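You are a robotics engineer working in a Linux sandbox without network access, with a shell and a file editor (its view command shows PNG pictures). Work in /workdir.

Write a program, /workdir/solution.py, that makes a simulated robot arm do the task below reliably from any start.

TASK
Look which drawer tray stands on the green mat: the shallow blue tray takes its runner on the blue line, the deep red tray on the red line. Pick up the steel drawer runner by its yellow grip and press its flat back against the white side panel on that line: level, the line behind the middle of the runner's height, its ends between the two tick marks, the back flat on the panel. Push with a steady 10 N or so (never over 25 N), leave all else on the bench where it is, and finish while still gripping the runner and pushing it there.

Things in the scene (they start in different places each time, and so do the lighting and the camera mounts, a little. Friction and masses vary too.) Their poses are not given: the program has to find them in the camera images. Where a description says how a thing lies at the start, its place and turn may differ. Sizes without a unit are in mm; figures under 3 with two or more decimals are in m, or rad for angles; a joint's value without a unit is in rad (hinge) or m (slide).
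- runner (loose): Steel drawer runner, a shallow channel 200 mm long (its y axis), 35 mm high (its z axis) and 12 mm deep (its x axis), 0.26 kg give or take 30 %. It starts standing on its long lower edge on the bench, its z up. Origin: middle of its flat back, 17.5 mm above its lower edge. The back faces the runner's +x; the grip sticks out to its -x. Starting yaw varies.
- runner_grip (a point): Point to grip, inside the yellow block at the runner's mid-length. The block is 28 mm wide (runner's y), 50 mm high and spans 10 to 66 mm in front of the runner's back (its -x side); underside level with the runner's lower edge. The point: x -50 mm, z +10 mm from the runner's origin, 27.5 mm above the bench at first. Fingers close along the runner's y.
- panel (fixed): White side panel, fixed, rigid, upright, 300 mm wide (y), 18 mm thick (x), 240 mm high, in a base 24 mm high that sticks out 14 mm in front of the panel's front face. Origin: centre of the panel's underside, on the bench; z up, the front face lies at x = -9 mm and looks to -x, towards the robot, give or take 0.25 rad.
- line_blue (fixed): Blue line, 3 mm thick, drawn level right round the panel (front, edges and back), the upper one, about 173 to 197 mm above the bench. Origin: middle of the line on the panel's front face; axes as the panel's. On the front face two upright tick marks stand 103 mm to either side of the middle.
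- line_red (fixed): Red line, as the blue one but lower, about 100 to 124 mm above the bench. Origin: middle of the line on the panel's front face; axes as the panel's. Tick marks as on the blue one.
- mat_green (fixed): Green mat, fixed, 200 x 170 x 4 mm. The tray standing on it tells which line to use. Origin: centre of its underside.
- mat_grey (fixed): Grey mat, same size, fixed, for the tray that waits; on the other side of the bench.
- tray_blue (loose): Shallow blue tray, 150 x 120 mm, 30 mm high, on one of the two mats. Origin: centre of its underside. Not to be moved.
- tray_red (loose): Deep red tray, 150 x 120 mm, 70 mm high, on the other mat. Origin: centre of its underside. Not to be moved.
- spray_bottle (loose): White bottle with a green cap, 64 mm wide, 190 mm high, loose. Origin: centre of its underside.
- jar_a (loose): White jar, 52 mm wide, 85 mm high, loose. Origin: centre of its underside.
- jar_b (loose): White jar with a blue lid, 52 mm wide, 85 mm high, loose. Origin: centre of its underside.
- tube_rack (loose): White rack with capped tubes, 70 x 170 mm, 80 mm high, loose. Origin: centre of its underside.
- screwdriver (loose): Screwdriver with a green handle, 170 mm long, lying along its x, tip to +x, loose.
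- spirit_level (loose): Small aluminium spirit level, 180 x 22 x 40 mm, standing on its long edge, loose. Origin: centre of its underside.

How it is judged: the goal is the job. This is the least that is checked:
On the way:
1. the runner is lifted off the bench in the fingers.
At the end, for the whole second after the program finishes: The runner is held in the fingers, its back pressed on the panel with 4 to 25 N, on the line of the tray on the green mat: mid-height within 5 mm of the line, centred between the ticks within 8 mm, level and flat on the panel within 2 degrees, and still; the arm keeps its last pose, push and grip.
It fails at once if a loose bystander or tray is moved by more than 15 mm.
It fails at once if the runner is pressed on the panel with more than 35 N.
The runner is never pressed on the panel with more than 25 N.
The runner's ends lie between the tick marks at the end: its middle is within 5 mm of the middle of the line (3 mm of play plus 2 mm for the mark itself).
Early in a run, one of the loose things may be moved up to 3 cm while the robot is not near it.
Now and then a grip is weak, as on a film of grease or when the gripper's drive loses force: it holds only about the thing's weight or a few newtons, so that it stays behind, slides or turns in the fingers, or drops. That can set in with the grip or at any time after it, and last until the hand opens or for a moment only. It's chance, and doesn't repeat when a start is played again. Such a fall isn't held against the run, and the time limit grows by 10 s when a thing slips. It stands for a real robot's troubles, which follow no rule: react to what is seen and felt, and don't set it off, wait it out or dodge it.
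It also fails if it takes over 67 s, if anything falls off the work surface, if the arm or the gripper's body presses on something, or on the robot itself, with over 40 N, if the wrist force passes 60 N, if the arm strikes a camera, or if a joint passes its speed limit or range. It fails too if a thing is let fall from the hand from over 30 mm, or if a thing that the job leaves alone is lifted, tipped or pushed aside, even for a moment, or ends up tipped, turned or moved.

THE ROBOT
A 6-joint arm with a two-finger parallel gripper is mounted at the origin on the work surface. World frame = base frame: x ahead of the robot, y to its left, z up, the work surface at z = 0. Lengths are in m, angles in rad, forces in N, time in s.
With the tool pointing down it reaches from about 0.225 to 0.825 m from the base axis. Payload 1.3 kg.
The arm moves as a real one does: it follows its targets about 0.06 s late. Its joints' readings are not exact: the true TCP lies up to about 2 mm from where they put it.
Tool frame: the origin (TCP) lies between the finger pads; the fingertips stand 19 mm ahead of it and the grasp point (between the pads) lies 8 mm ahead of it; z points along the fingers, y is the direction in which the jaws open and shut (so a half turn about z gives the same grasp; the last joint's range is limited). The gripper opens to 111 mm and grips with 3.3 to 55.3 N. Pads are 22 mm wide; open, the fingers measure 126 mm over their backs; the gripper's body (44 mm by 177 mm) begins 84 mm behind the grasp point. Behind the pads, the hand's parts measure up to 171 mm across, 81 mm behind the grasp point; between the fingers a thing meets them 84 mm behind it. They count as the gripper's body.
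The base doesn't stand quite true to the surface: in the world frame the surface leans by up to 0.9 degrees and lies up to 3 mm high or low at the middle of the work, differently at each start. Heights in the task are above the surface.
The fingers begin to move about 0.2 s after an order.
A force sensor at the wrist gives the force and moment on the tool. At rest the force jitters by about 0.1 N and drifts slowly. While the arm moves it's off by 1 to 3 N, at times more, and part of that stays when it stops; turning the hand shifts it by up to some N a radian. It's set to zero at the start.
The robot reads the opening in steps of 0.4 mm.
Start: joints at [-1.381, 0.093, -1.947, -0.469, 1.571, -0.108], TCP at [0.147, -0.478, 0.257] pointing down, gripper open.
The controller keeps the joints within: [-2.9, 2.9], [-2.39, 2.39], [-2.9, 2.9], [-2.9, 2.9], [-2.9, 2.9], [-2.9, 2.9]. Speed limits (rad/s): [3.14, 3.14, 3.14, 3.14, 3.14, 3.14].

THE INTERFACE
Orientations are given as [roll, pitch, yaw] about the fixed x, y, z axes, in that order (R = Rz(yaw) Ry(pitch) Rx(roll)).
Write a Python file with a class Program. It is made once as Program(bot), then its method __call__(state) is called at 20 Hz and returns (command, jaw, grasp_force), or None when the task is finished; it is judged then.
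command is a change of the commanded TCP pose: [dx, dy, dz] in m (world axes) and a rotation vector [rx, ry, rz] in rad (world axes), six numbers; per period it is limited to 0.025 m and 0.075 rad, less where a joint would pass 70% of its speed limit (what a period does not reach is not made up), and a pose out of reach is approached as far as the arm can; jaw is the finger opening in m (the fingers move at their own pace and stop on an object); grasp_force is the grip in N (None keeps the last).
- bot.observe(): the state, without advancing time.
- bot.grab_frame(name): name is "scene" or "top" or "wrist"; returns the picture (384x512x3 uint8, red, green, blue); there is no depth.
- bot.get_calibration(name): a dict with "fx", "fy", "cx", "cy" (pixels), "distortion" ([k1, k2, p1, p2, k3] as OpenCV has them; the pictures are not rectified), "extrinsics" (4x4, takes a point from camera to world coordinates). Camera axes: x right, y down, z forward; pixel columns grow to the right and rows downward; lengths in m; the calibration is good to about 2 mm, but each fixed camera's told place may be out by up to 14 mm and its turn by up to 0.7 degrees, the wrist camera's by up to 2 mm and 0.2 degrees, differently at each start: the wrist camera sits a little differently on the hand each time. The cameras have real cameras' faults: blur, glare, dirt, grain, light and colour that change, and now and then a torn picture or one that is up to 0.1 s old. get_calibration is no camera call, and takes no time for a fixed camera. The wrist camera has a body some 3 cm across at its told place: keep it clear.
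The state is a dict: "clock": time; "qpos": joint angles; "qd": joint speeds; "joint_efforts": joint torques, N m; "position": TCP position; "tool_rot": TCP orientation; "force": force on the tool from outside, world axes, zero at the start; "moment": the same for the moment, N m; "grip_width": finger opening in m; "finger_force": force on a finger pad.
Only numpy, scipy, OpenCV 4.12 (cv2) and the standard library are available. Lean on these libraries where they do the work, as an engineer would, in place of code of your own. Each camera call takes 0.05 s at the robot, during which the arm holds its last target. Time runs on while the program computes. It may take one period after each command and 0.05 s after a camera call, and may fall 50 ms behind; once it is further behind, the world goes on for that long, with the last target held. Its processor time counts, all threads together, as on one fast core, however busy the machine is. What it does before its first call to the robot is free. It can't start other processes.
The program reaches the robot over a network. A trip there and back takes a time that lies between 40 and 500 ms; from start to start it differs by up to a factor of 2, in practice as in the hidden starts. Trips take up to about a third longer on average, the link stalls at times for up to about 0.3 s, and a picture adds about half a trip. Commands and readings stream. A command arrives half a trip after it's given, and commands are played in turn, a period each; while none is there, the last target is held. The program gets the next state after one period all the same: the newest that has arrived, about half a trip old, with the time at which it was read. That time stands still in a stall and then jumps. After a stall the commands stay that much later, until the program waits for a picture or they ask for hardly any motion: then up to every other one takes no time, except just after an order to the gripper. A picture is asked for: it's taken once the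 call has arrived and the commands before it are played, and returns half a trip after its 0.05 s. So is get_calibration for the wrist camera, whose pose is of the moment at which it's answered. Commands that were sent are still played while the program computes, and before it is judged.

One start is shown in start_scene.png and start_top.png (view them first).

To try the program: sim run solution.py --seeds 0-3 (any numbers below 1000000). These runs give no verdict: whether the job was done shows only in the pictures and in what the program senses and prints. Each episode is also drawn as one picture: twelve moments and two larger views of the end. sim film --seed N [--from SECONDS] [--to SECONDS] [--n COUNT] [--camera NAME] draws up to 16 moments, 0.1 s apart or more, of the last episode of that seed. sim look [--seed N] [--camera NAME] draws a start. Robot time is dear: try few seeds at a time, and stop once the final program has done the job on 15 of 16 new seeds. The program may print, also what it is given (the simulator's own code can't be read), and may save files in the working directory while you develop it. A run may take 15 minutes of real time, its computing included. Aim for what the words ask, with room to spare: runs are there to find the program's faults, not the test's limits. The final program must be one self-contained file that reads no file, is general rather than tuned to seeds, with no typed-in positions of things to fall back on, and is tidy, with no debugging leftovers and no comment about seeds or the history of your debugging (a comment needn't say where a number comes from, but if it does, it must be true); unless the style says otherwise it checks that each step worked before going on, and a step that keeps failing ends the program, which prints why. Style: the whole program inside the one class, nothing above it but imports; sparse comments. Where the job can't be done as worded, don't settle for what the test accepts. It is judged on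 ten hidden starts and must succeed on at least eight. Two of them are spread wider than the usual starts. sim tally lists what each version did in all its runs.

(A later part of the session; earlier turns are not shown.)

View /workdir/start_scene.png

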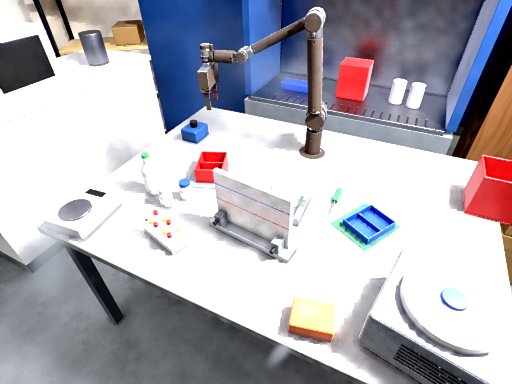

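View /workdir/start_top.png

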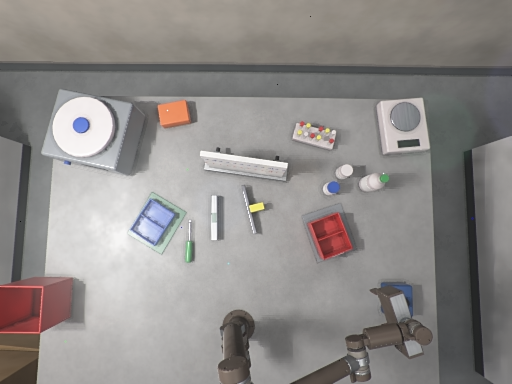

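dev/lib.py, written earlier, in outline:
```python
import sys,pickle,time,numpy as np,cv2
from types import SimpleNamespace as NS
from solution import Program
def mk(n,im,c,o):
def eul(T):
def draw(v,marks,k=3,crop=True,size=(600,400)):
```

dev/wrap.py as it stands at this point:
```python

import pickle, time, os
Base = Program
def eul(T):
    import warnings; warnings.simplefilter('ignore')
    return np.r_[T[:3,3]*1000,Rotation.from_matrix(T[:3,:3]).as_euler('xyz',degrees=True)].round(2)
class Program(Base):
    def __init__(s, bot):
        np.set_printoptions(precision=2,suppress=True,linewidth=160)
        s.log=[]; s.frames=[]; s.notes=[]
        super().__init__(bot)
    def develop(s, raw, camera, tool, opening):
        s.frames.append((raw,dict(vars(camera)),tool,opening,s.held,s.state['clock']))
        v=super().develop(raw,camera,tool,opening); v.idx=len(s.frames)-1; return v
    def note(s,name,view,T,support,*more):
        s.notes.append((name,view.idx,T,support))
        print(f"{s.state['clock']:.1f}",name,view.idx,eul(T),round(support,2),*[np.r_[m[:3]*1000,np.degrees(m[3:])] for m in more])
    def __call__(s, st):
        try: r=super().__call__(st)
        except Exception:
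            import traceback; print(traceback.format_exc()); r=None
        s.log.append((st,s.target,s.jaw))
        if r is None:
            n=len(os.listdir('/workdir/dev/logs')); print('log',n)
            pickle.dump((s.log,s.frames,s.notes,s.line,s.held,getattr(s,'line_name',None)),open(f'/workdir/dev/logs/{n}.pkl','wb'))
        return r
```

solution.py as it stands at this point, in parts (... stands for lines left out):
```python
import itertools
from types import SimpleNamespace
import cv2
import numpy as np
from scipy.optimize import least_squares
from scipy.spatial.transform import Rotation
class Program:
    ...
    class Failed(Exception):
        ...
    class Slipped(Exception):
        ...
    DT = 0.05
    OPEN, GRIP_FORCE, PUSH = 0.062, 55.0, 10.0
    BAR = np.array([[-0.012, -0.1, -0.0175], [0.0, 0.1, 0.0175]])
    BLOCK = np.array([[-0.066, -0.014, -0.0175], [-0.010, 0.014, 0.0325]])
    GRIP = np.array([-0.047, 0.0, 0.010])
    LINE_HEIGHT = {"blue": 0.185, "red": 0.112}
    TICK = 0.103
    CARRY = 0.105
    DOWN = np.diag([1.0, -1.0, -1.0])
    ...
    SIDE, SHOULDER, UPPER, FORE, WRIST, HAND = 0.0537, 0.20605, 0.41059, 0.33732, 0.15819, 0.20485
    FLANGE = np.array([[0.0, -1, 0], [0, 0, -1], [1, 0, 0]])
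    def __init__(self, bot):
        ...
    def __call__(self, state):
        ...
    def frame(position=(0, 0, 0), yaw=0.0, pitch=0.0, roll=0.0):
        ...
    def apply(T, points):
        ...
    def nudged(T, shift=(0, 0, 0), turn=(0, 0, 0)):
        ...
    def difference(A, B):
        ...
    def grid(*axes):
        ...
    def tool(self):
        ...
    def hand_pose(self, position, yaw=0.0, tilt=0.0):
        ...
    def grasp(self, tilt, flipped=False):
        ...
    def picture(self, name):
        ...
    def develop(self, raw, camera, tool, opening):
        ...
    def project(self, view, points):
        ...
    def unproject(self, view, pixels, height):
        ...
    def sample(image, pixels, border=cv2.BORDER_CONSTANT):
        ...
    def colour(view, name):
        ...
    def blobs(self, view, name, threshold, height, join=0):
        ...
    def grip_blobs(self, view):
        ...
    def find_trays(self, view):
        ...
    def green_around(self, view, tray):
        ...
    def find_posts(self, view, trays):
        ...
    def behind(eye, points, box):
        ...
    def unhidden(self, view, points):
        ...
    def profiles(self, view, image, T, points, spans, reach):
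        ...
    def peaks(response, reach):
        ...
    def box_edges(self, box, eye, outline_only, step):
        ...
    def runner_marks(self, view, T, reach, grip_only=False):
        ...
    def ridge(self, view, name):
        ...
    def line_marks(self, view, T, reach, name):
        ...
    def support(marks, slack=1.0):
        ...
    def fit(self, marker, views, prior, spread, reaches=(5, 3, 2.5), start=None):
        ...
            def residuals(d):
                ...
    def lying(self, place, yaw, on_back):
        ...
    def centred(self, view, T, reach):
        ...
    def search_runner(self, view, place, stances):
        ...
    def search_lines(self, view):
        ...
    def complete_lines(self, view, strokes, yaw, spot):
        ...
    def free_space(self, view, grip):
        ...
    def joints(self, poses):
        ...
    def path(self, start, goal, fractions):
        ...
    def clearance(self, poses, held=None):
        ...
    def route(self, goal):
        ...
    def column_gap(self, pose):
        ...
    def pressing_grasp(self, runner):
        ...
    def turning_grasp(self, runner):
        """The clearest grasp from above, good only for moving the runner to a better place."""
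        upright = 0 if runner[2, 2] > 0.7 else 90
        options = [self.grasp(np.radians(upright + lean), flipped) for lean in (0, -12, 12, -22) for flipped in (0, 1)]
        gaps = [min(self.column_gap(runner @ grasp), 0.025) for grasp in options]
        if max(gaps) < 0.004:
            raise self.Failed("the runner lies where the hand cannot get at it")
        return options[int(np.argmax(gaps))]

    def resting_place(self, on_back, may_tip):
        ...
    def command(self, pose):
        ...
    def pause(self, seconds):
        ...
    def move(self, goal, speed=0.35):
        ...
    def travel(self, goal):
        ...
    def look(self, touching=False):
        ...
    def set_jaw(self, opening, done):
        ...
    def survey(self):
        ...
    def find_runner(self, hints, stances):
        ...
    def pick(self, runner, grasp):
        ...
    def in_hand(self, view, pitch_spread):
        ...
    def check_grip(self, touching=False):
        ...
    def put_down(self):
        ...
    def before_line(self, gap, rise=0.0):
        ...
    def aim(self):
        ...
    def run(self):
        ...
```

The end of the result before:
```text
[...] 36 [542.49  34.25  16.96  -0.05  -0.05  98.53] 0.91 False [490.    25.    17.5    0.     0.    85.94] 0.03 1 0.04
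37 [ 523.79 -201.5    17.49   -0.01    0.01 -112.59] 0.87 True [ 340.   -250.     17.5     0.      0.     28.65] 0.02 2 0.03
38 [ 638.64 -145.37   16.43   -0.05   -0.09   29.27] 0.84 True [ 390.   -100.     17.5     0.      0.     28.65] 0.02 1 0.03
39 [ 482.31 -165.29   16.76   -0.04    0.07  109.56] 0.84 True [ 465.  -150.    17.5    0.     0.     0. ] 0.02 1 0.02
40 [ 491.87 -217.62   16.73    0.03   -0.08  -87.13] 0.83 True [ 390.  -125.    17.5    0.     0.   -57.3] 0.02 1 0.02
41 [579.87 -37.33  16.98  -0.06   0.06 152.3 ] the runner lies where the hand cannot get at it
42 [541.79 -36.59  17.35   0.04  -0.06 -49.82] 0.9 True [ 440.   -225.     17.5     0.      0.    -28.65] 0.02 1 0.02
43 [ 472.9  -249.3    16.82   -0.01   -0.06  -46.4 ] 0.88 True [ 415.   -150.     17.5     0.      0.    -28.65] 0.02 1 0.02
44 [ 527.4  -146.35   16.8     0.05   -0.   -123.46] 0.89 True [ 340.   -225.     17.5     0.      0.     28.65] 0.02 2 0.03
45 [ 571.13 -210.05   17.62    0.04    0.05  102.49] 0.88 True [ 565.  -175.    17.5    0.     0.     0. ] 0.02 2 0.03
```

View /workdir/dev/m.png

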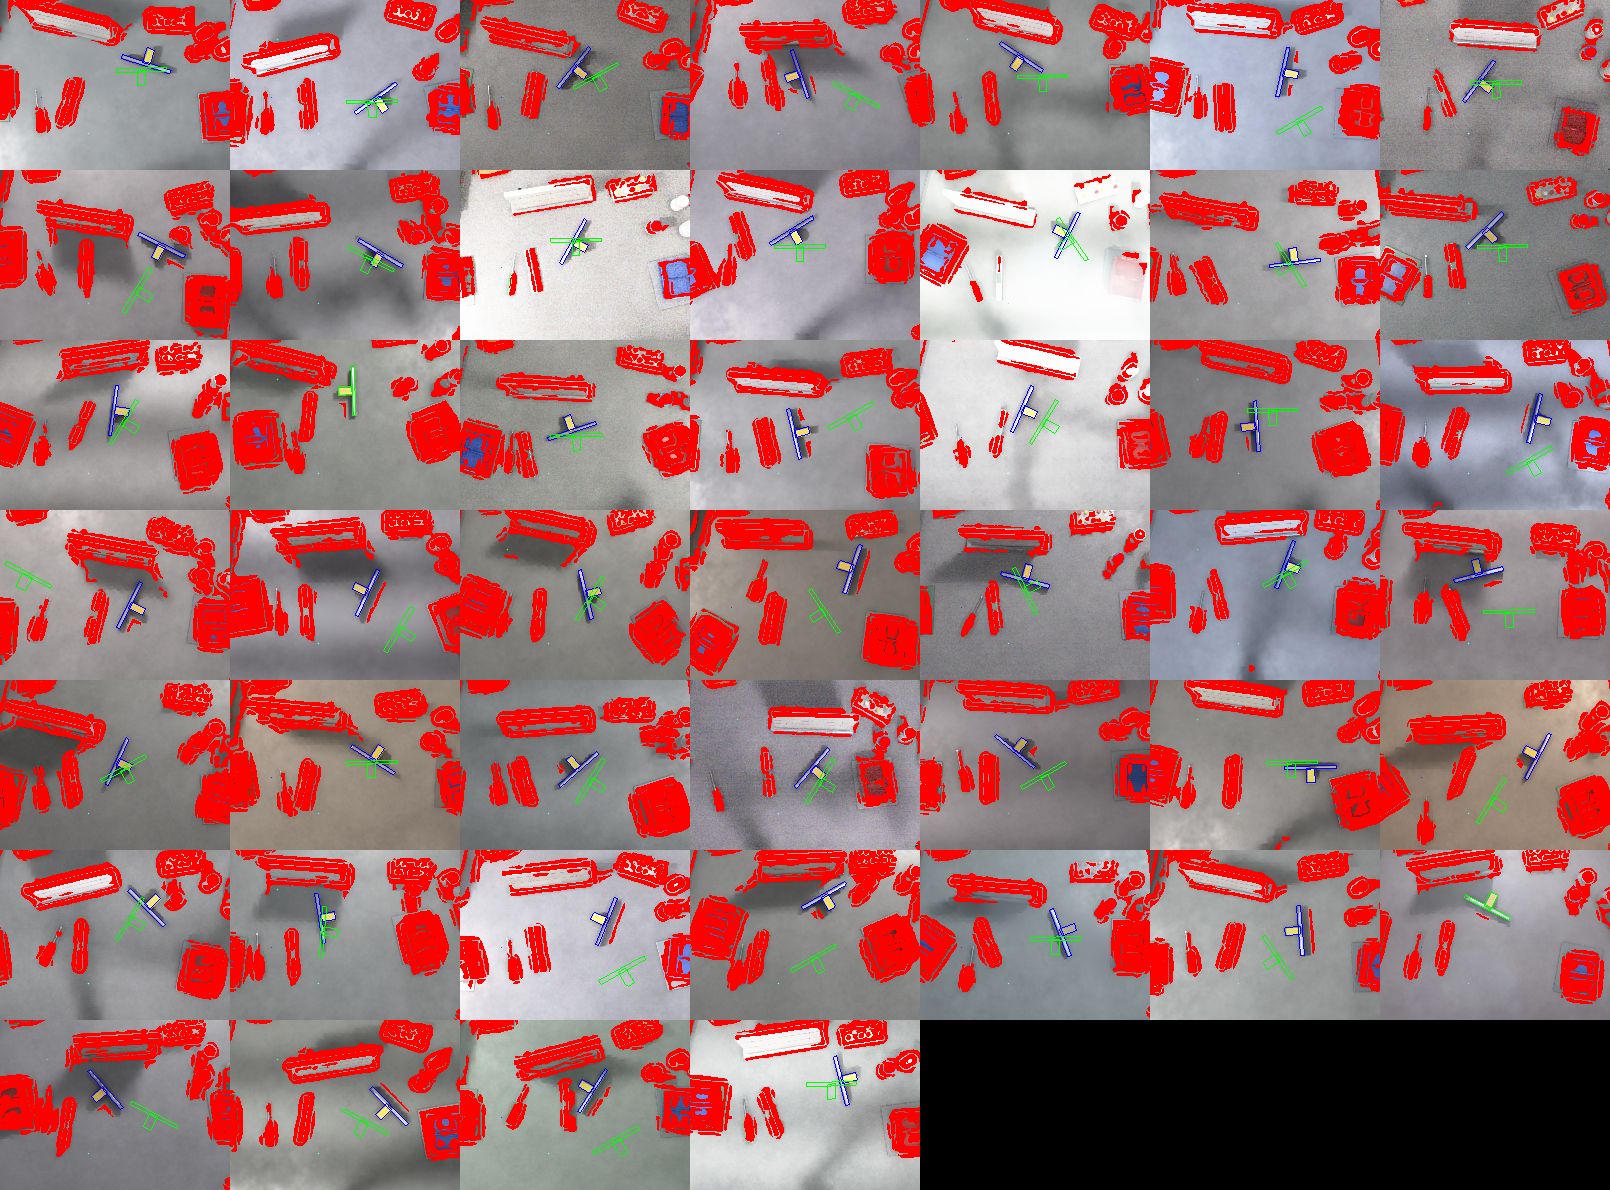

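```bash
cd /workdir; sed -i 's/for lean in (0, -12, 12, -22)/for lean in (0, -12, 12, -22, -32)/' solution.py; cat solution.py dev/wrap.py dev/press_probe.py > dev/run.py; sim run dev/run.py --seeds 0
```

```text
seed 0: ran (51.45 s, 0.94 s of it while the program computed)
  peaks (forces smoothed over 0.04 s; joint_speed as a share of its limit): {'wrist_N': 14.99, 'joint_speed': 0.46}
  printed:
    The red tray stands on the green mat.
    7.2 hover 5 [ 543.37 -207.17   11.62    0.09   -0.11  161.24] 0.59
    9.7 gripped 6 [ 542.85 -207.17   11.22    0.08   -0.02  161.46] 0.23
    11.3 check 7 [ 542.13 -206.63  117.28    0.09    0.31  161.24] 0.65 [-0.28 -0.21 -1.55  0.01  0.44 -0.01]
    24.2 hover 8 [ 509.62 -199.1    15.42    0.42   -0.54    1.28] 0.83
    26.6 gripped 9 [ 510.1  -201.15   16.21    0.6    -0.48    0.9 ] 0.74
    28.2 check 10 [ 510.44 -201.38  120.48    0.5    -0.36    1.09] 0.79 [-0.26  0.28  0.99  0.01 -0.18 -0.1 ]
    30.6 check 11 [599.86 118.24 141.02   0.03  -0.62 -15.07] 0.78 [ 0.04  0.37  1.05 -0.    0.61  0.02]
    30.6 line 11 [684.25  96.38 122.56  -0.41  -0.1  -15.19] 0.95
    31.8 check 12 [661.12 101.73 119.25  -0.18  -0.51 -15.7 ] 0.55 [-0.29  0.02  3.03  0.01  0.42 -0.02]
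    31.8 line 12 [685.22  95.93 121.63  -0.6   -0.16 -15.29] 0.67
    36.63 touch cmd [ 1.68 -0.   -0.    0.    0.   -0.  ] meas [ 0.05  1.77 -0.47 -0.32  0.1   0.84] F [-2.64 -0.33 -0.23] M [-5.35 41.3  19.75]
    37.23  cmd [ 1.68 -0.   -0.    0.    0.   -0.  ] meas [ 0.14  2.15 -0.82 -0.24  0.17  0.82] F [-5.43 -0.31 -0.16] M [-6.45 87.9  43.72]
    37.88 step cmd [ 1.98 -0.   -0.    0.    0.   -0.  ] meas [ 0.18  2.14 -0.81 -0.26  0.17  0.84] F [-6.17 -0.93 -0.09] M [-12.51  99.99  43.91]
    38.53 step cmd [ 2.28 -0.   -0.    0.    0.   -0.  ] meas [ 0.21  2.14 -0.8  -0.27  0.18  0.85] F [-6.65 -1.24  0.  ] M [-17.21 111.52  43.02]
    39.18 step cmd [ 2.58 -0.   -0.    0.    0.   -0.  ] meas [ 0.2   2.55 -1.22 -0.24  0.23  0.86] F [-7.47 -1.06  0.38] M [-14.43 116.65  42.61]
    39.83 step cmd [ 2.88 -0.   -0.    0.    0.   -0.  ] meas [ 0.2   2.62 -1.29 -0.24  0.25  0.87] F [-7.78 -0.91  0.33] M [-12.86 122.6   42.15]
    40.48 step cmd [ 3.18 -0.   -0.    0.    0.   -0.  ] meas [ 0.2   2.61 -1.32 -0.25  0.27  0.86] F [-9.08 -1.54  0.78] M [-19.03 138.33  39.45]
    41.48 wait cmd [ 3.18 -0.   -0.    0.    0.   -0.  ] meas [ 0.2   2.61 -1.32 -0.25  0.27  0.86] F [-9.05 -1.25  0.72] M [-18.13 139.04  37.49]
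    42.28 (1, 0.5) cmd [ 3.18 -0.   -0.   -0.    0.5  -0.  ] meas [-0.02  3.41 -3.28 -0.27  0.89  0.89] F [-8.78 -0.36  0.94] M [ -4.44 130.    37.99]
    43.08 (1, 0.5) cmd [ 3.18 -0.   -0.   -0.    1.    0.  ] meas [-0.27  3.5  -5.64 -0.31  1.57  0.89] F [-8.38 -0.07  0.81] M [  1.76 124.41  37.58]
    43.88 (1, -1) cmd [ 3.18 -0.   -0.   -0.    0.    0.  ] meas [-0.09  3.66 -5.31 -0.16  1.03  0.91] F [-13.17  -0.98  -2.31] M [-26.31 241.94  29.71]
    44.68 (1, -0.5) cmd [ 3.18 -0.   -0.   -0.   -0.5   0.  ] meas [ 0.08  3.76 -5.11 -0.03  0.54  0.91] F [-13.88  -0.34  -2.14] M [-20.6  250.7   33.57]
    45.48 (1, -0.5) cmd [ 3.18 -0.   -0.    0.   -1.    0.  ] meas [ 0.23  3.77 -5.05  0.09  0.06  0.91] F [-14.39   0.04  -1.9 ] M [-12.83 258.43  39.87]
    46.28 (1, 1) cmd [ 3.18 -0.   -0.    0.    0.    0.  ] meas [-0.    2.14 -7.81 -0.37  0.77  0.85] F [-7.63  0.22 -0.05] M [  3.09 122.66  53.03]
    47.08 (2, 0.2) cmd [ 3.18 -0.   -0.    0.    0.    0.2 ] meas [-0.    2.17 -7.81 -0.38  0.77  0.89] F [-7.83  0.05  0.01] M [  0.45 123.68  40.38]
    47.88 (2, -0.2) cmd [ 3.18 -0.   -0.    0.    0.    0.  ] meas [-0.    2.16 -7.81 -0.37  0.77  0.87] F [-7.74  0.14 -0.1 ] M [ -0.93 122.97  44.71]
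    48.68 (2, -0.2) cmd [ 3.18 -0.   -0.    0.    0.   -0.2 ] meas [-0.03  2.14 -7.91 -0.35  0.81  0.81] F [-8.47 -0.58  0.4 ] M [ -6.42 127.98  55.07]
    49.48 (2, 0.2) cmd [ 3.18 -0.   -0.    0.    0.    0.  ] meas [-0.02  2.15 -7.91 -0.36  0.81  0.83] F [-8.4  -0.55  0.63] M [ -3.54 127.94  50.05]
    50.1 check 13 [687.27  96.88 111.88  -0.96  -0.28 -14.47] 0.47 [ 0.81  0.6   2.38 -0.01  0.94  0.02]
    log 0
seed 0 drawn, picture: /workdir/pics/film_2_0.png
1 run
```

View /workdir/pics/film_2_0.png

```bash
cd /workdir/dev; cat >> lib.py <<'E'
def load(n):
    log,fr,notes,line,held,name=pickle.load(open(f'/workdir/dev/logs/{n}.pkl','rb'))
    V=[]
    for raw,cam,tool,op,h,t in fr:
        P.held=h; v=Program.develop(P,raw,NS(**cam),tool,op); v.raw=raw; v.t=t; V.append(v)
        if tool is not None: P.cameras['wrist']=NS(**cam)
    return NS(log=log,V=V,notes=notes,line=line,held=held,name=name)
E
cat > show.py <<'E'
from lib import *
L=load(sys.argv[1]); ims=[]
for name,i,T,s in L.notes:
    if len(sys.argv)>2 and str(i) not in sys.argv[2:]: continue
    v=L.V[i]; m=P.line_marks(v,T,2.5,L.name) if name=='line' else P.runner_marks(v,T,2.5)
    if not m: continue
    im=draw(v,m,size=(800,360)); cv2.putText(im,f'{name} {i} {s:.2f}',(5,20),0,.6,(255,0,255),2); ims.append(im)
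sheet(ims,2)
E
python3 show.py 0; python3 -c "import matplotlib; print(matplotlib.__version__)"
```

View /workdir/dev/m.png

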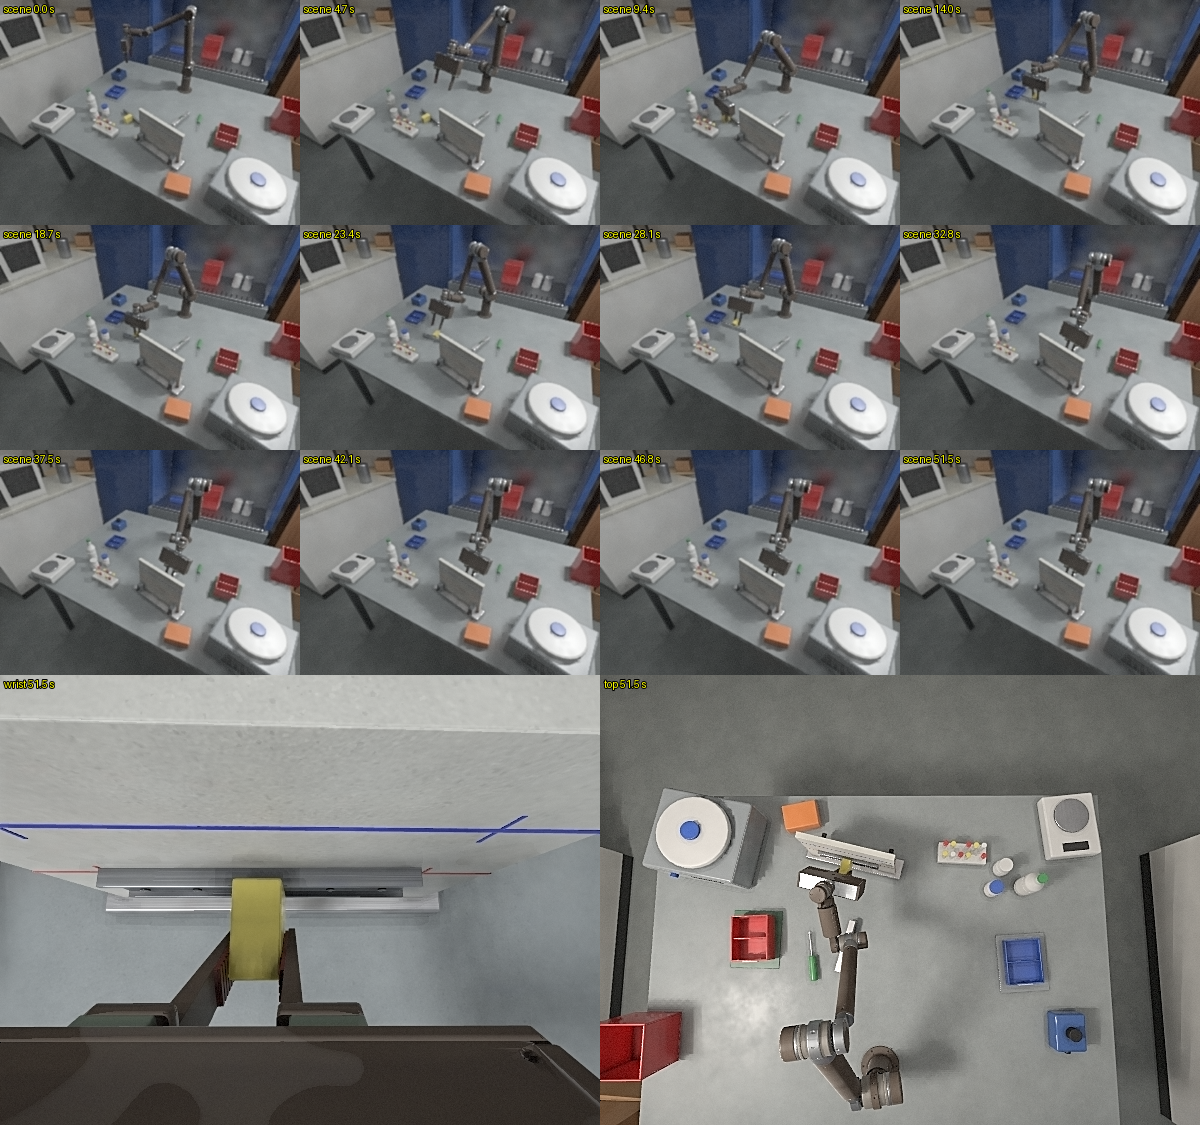

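```text
Traceback (most recent call last):
  File "<string>", line 1, in <module>
    import matplotlib; print(matplotlib.__version__)
    ^^^^^^^^^^^^^^^^^
ModuleNotFoundError: No module named 'matplotlib'
```

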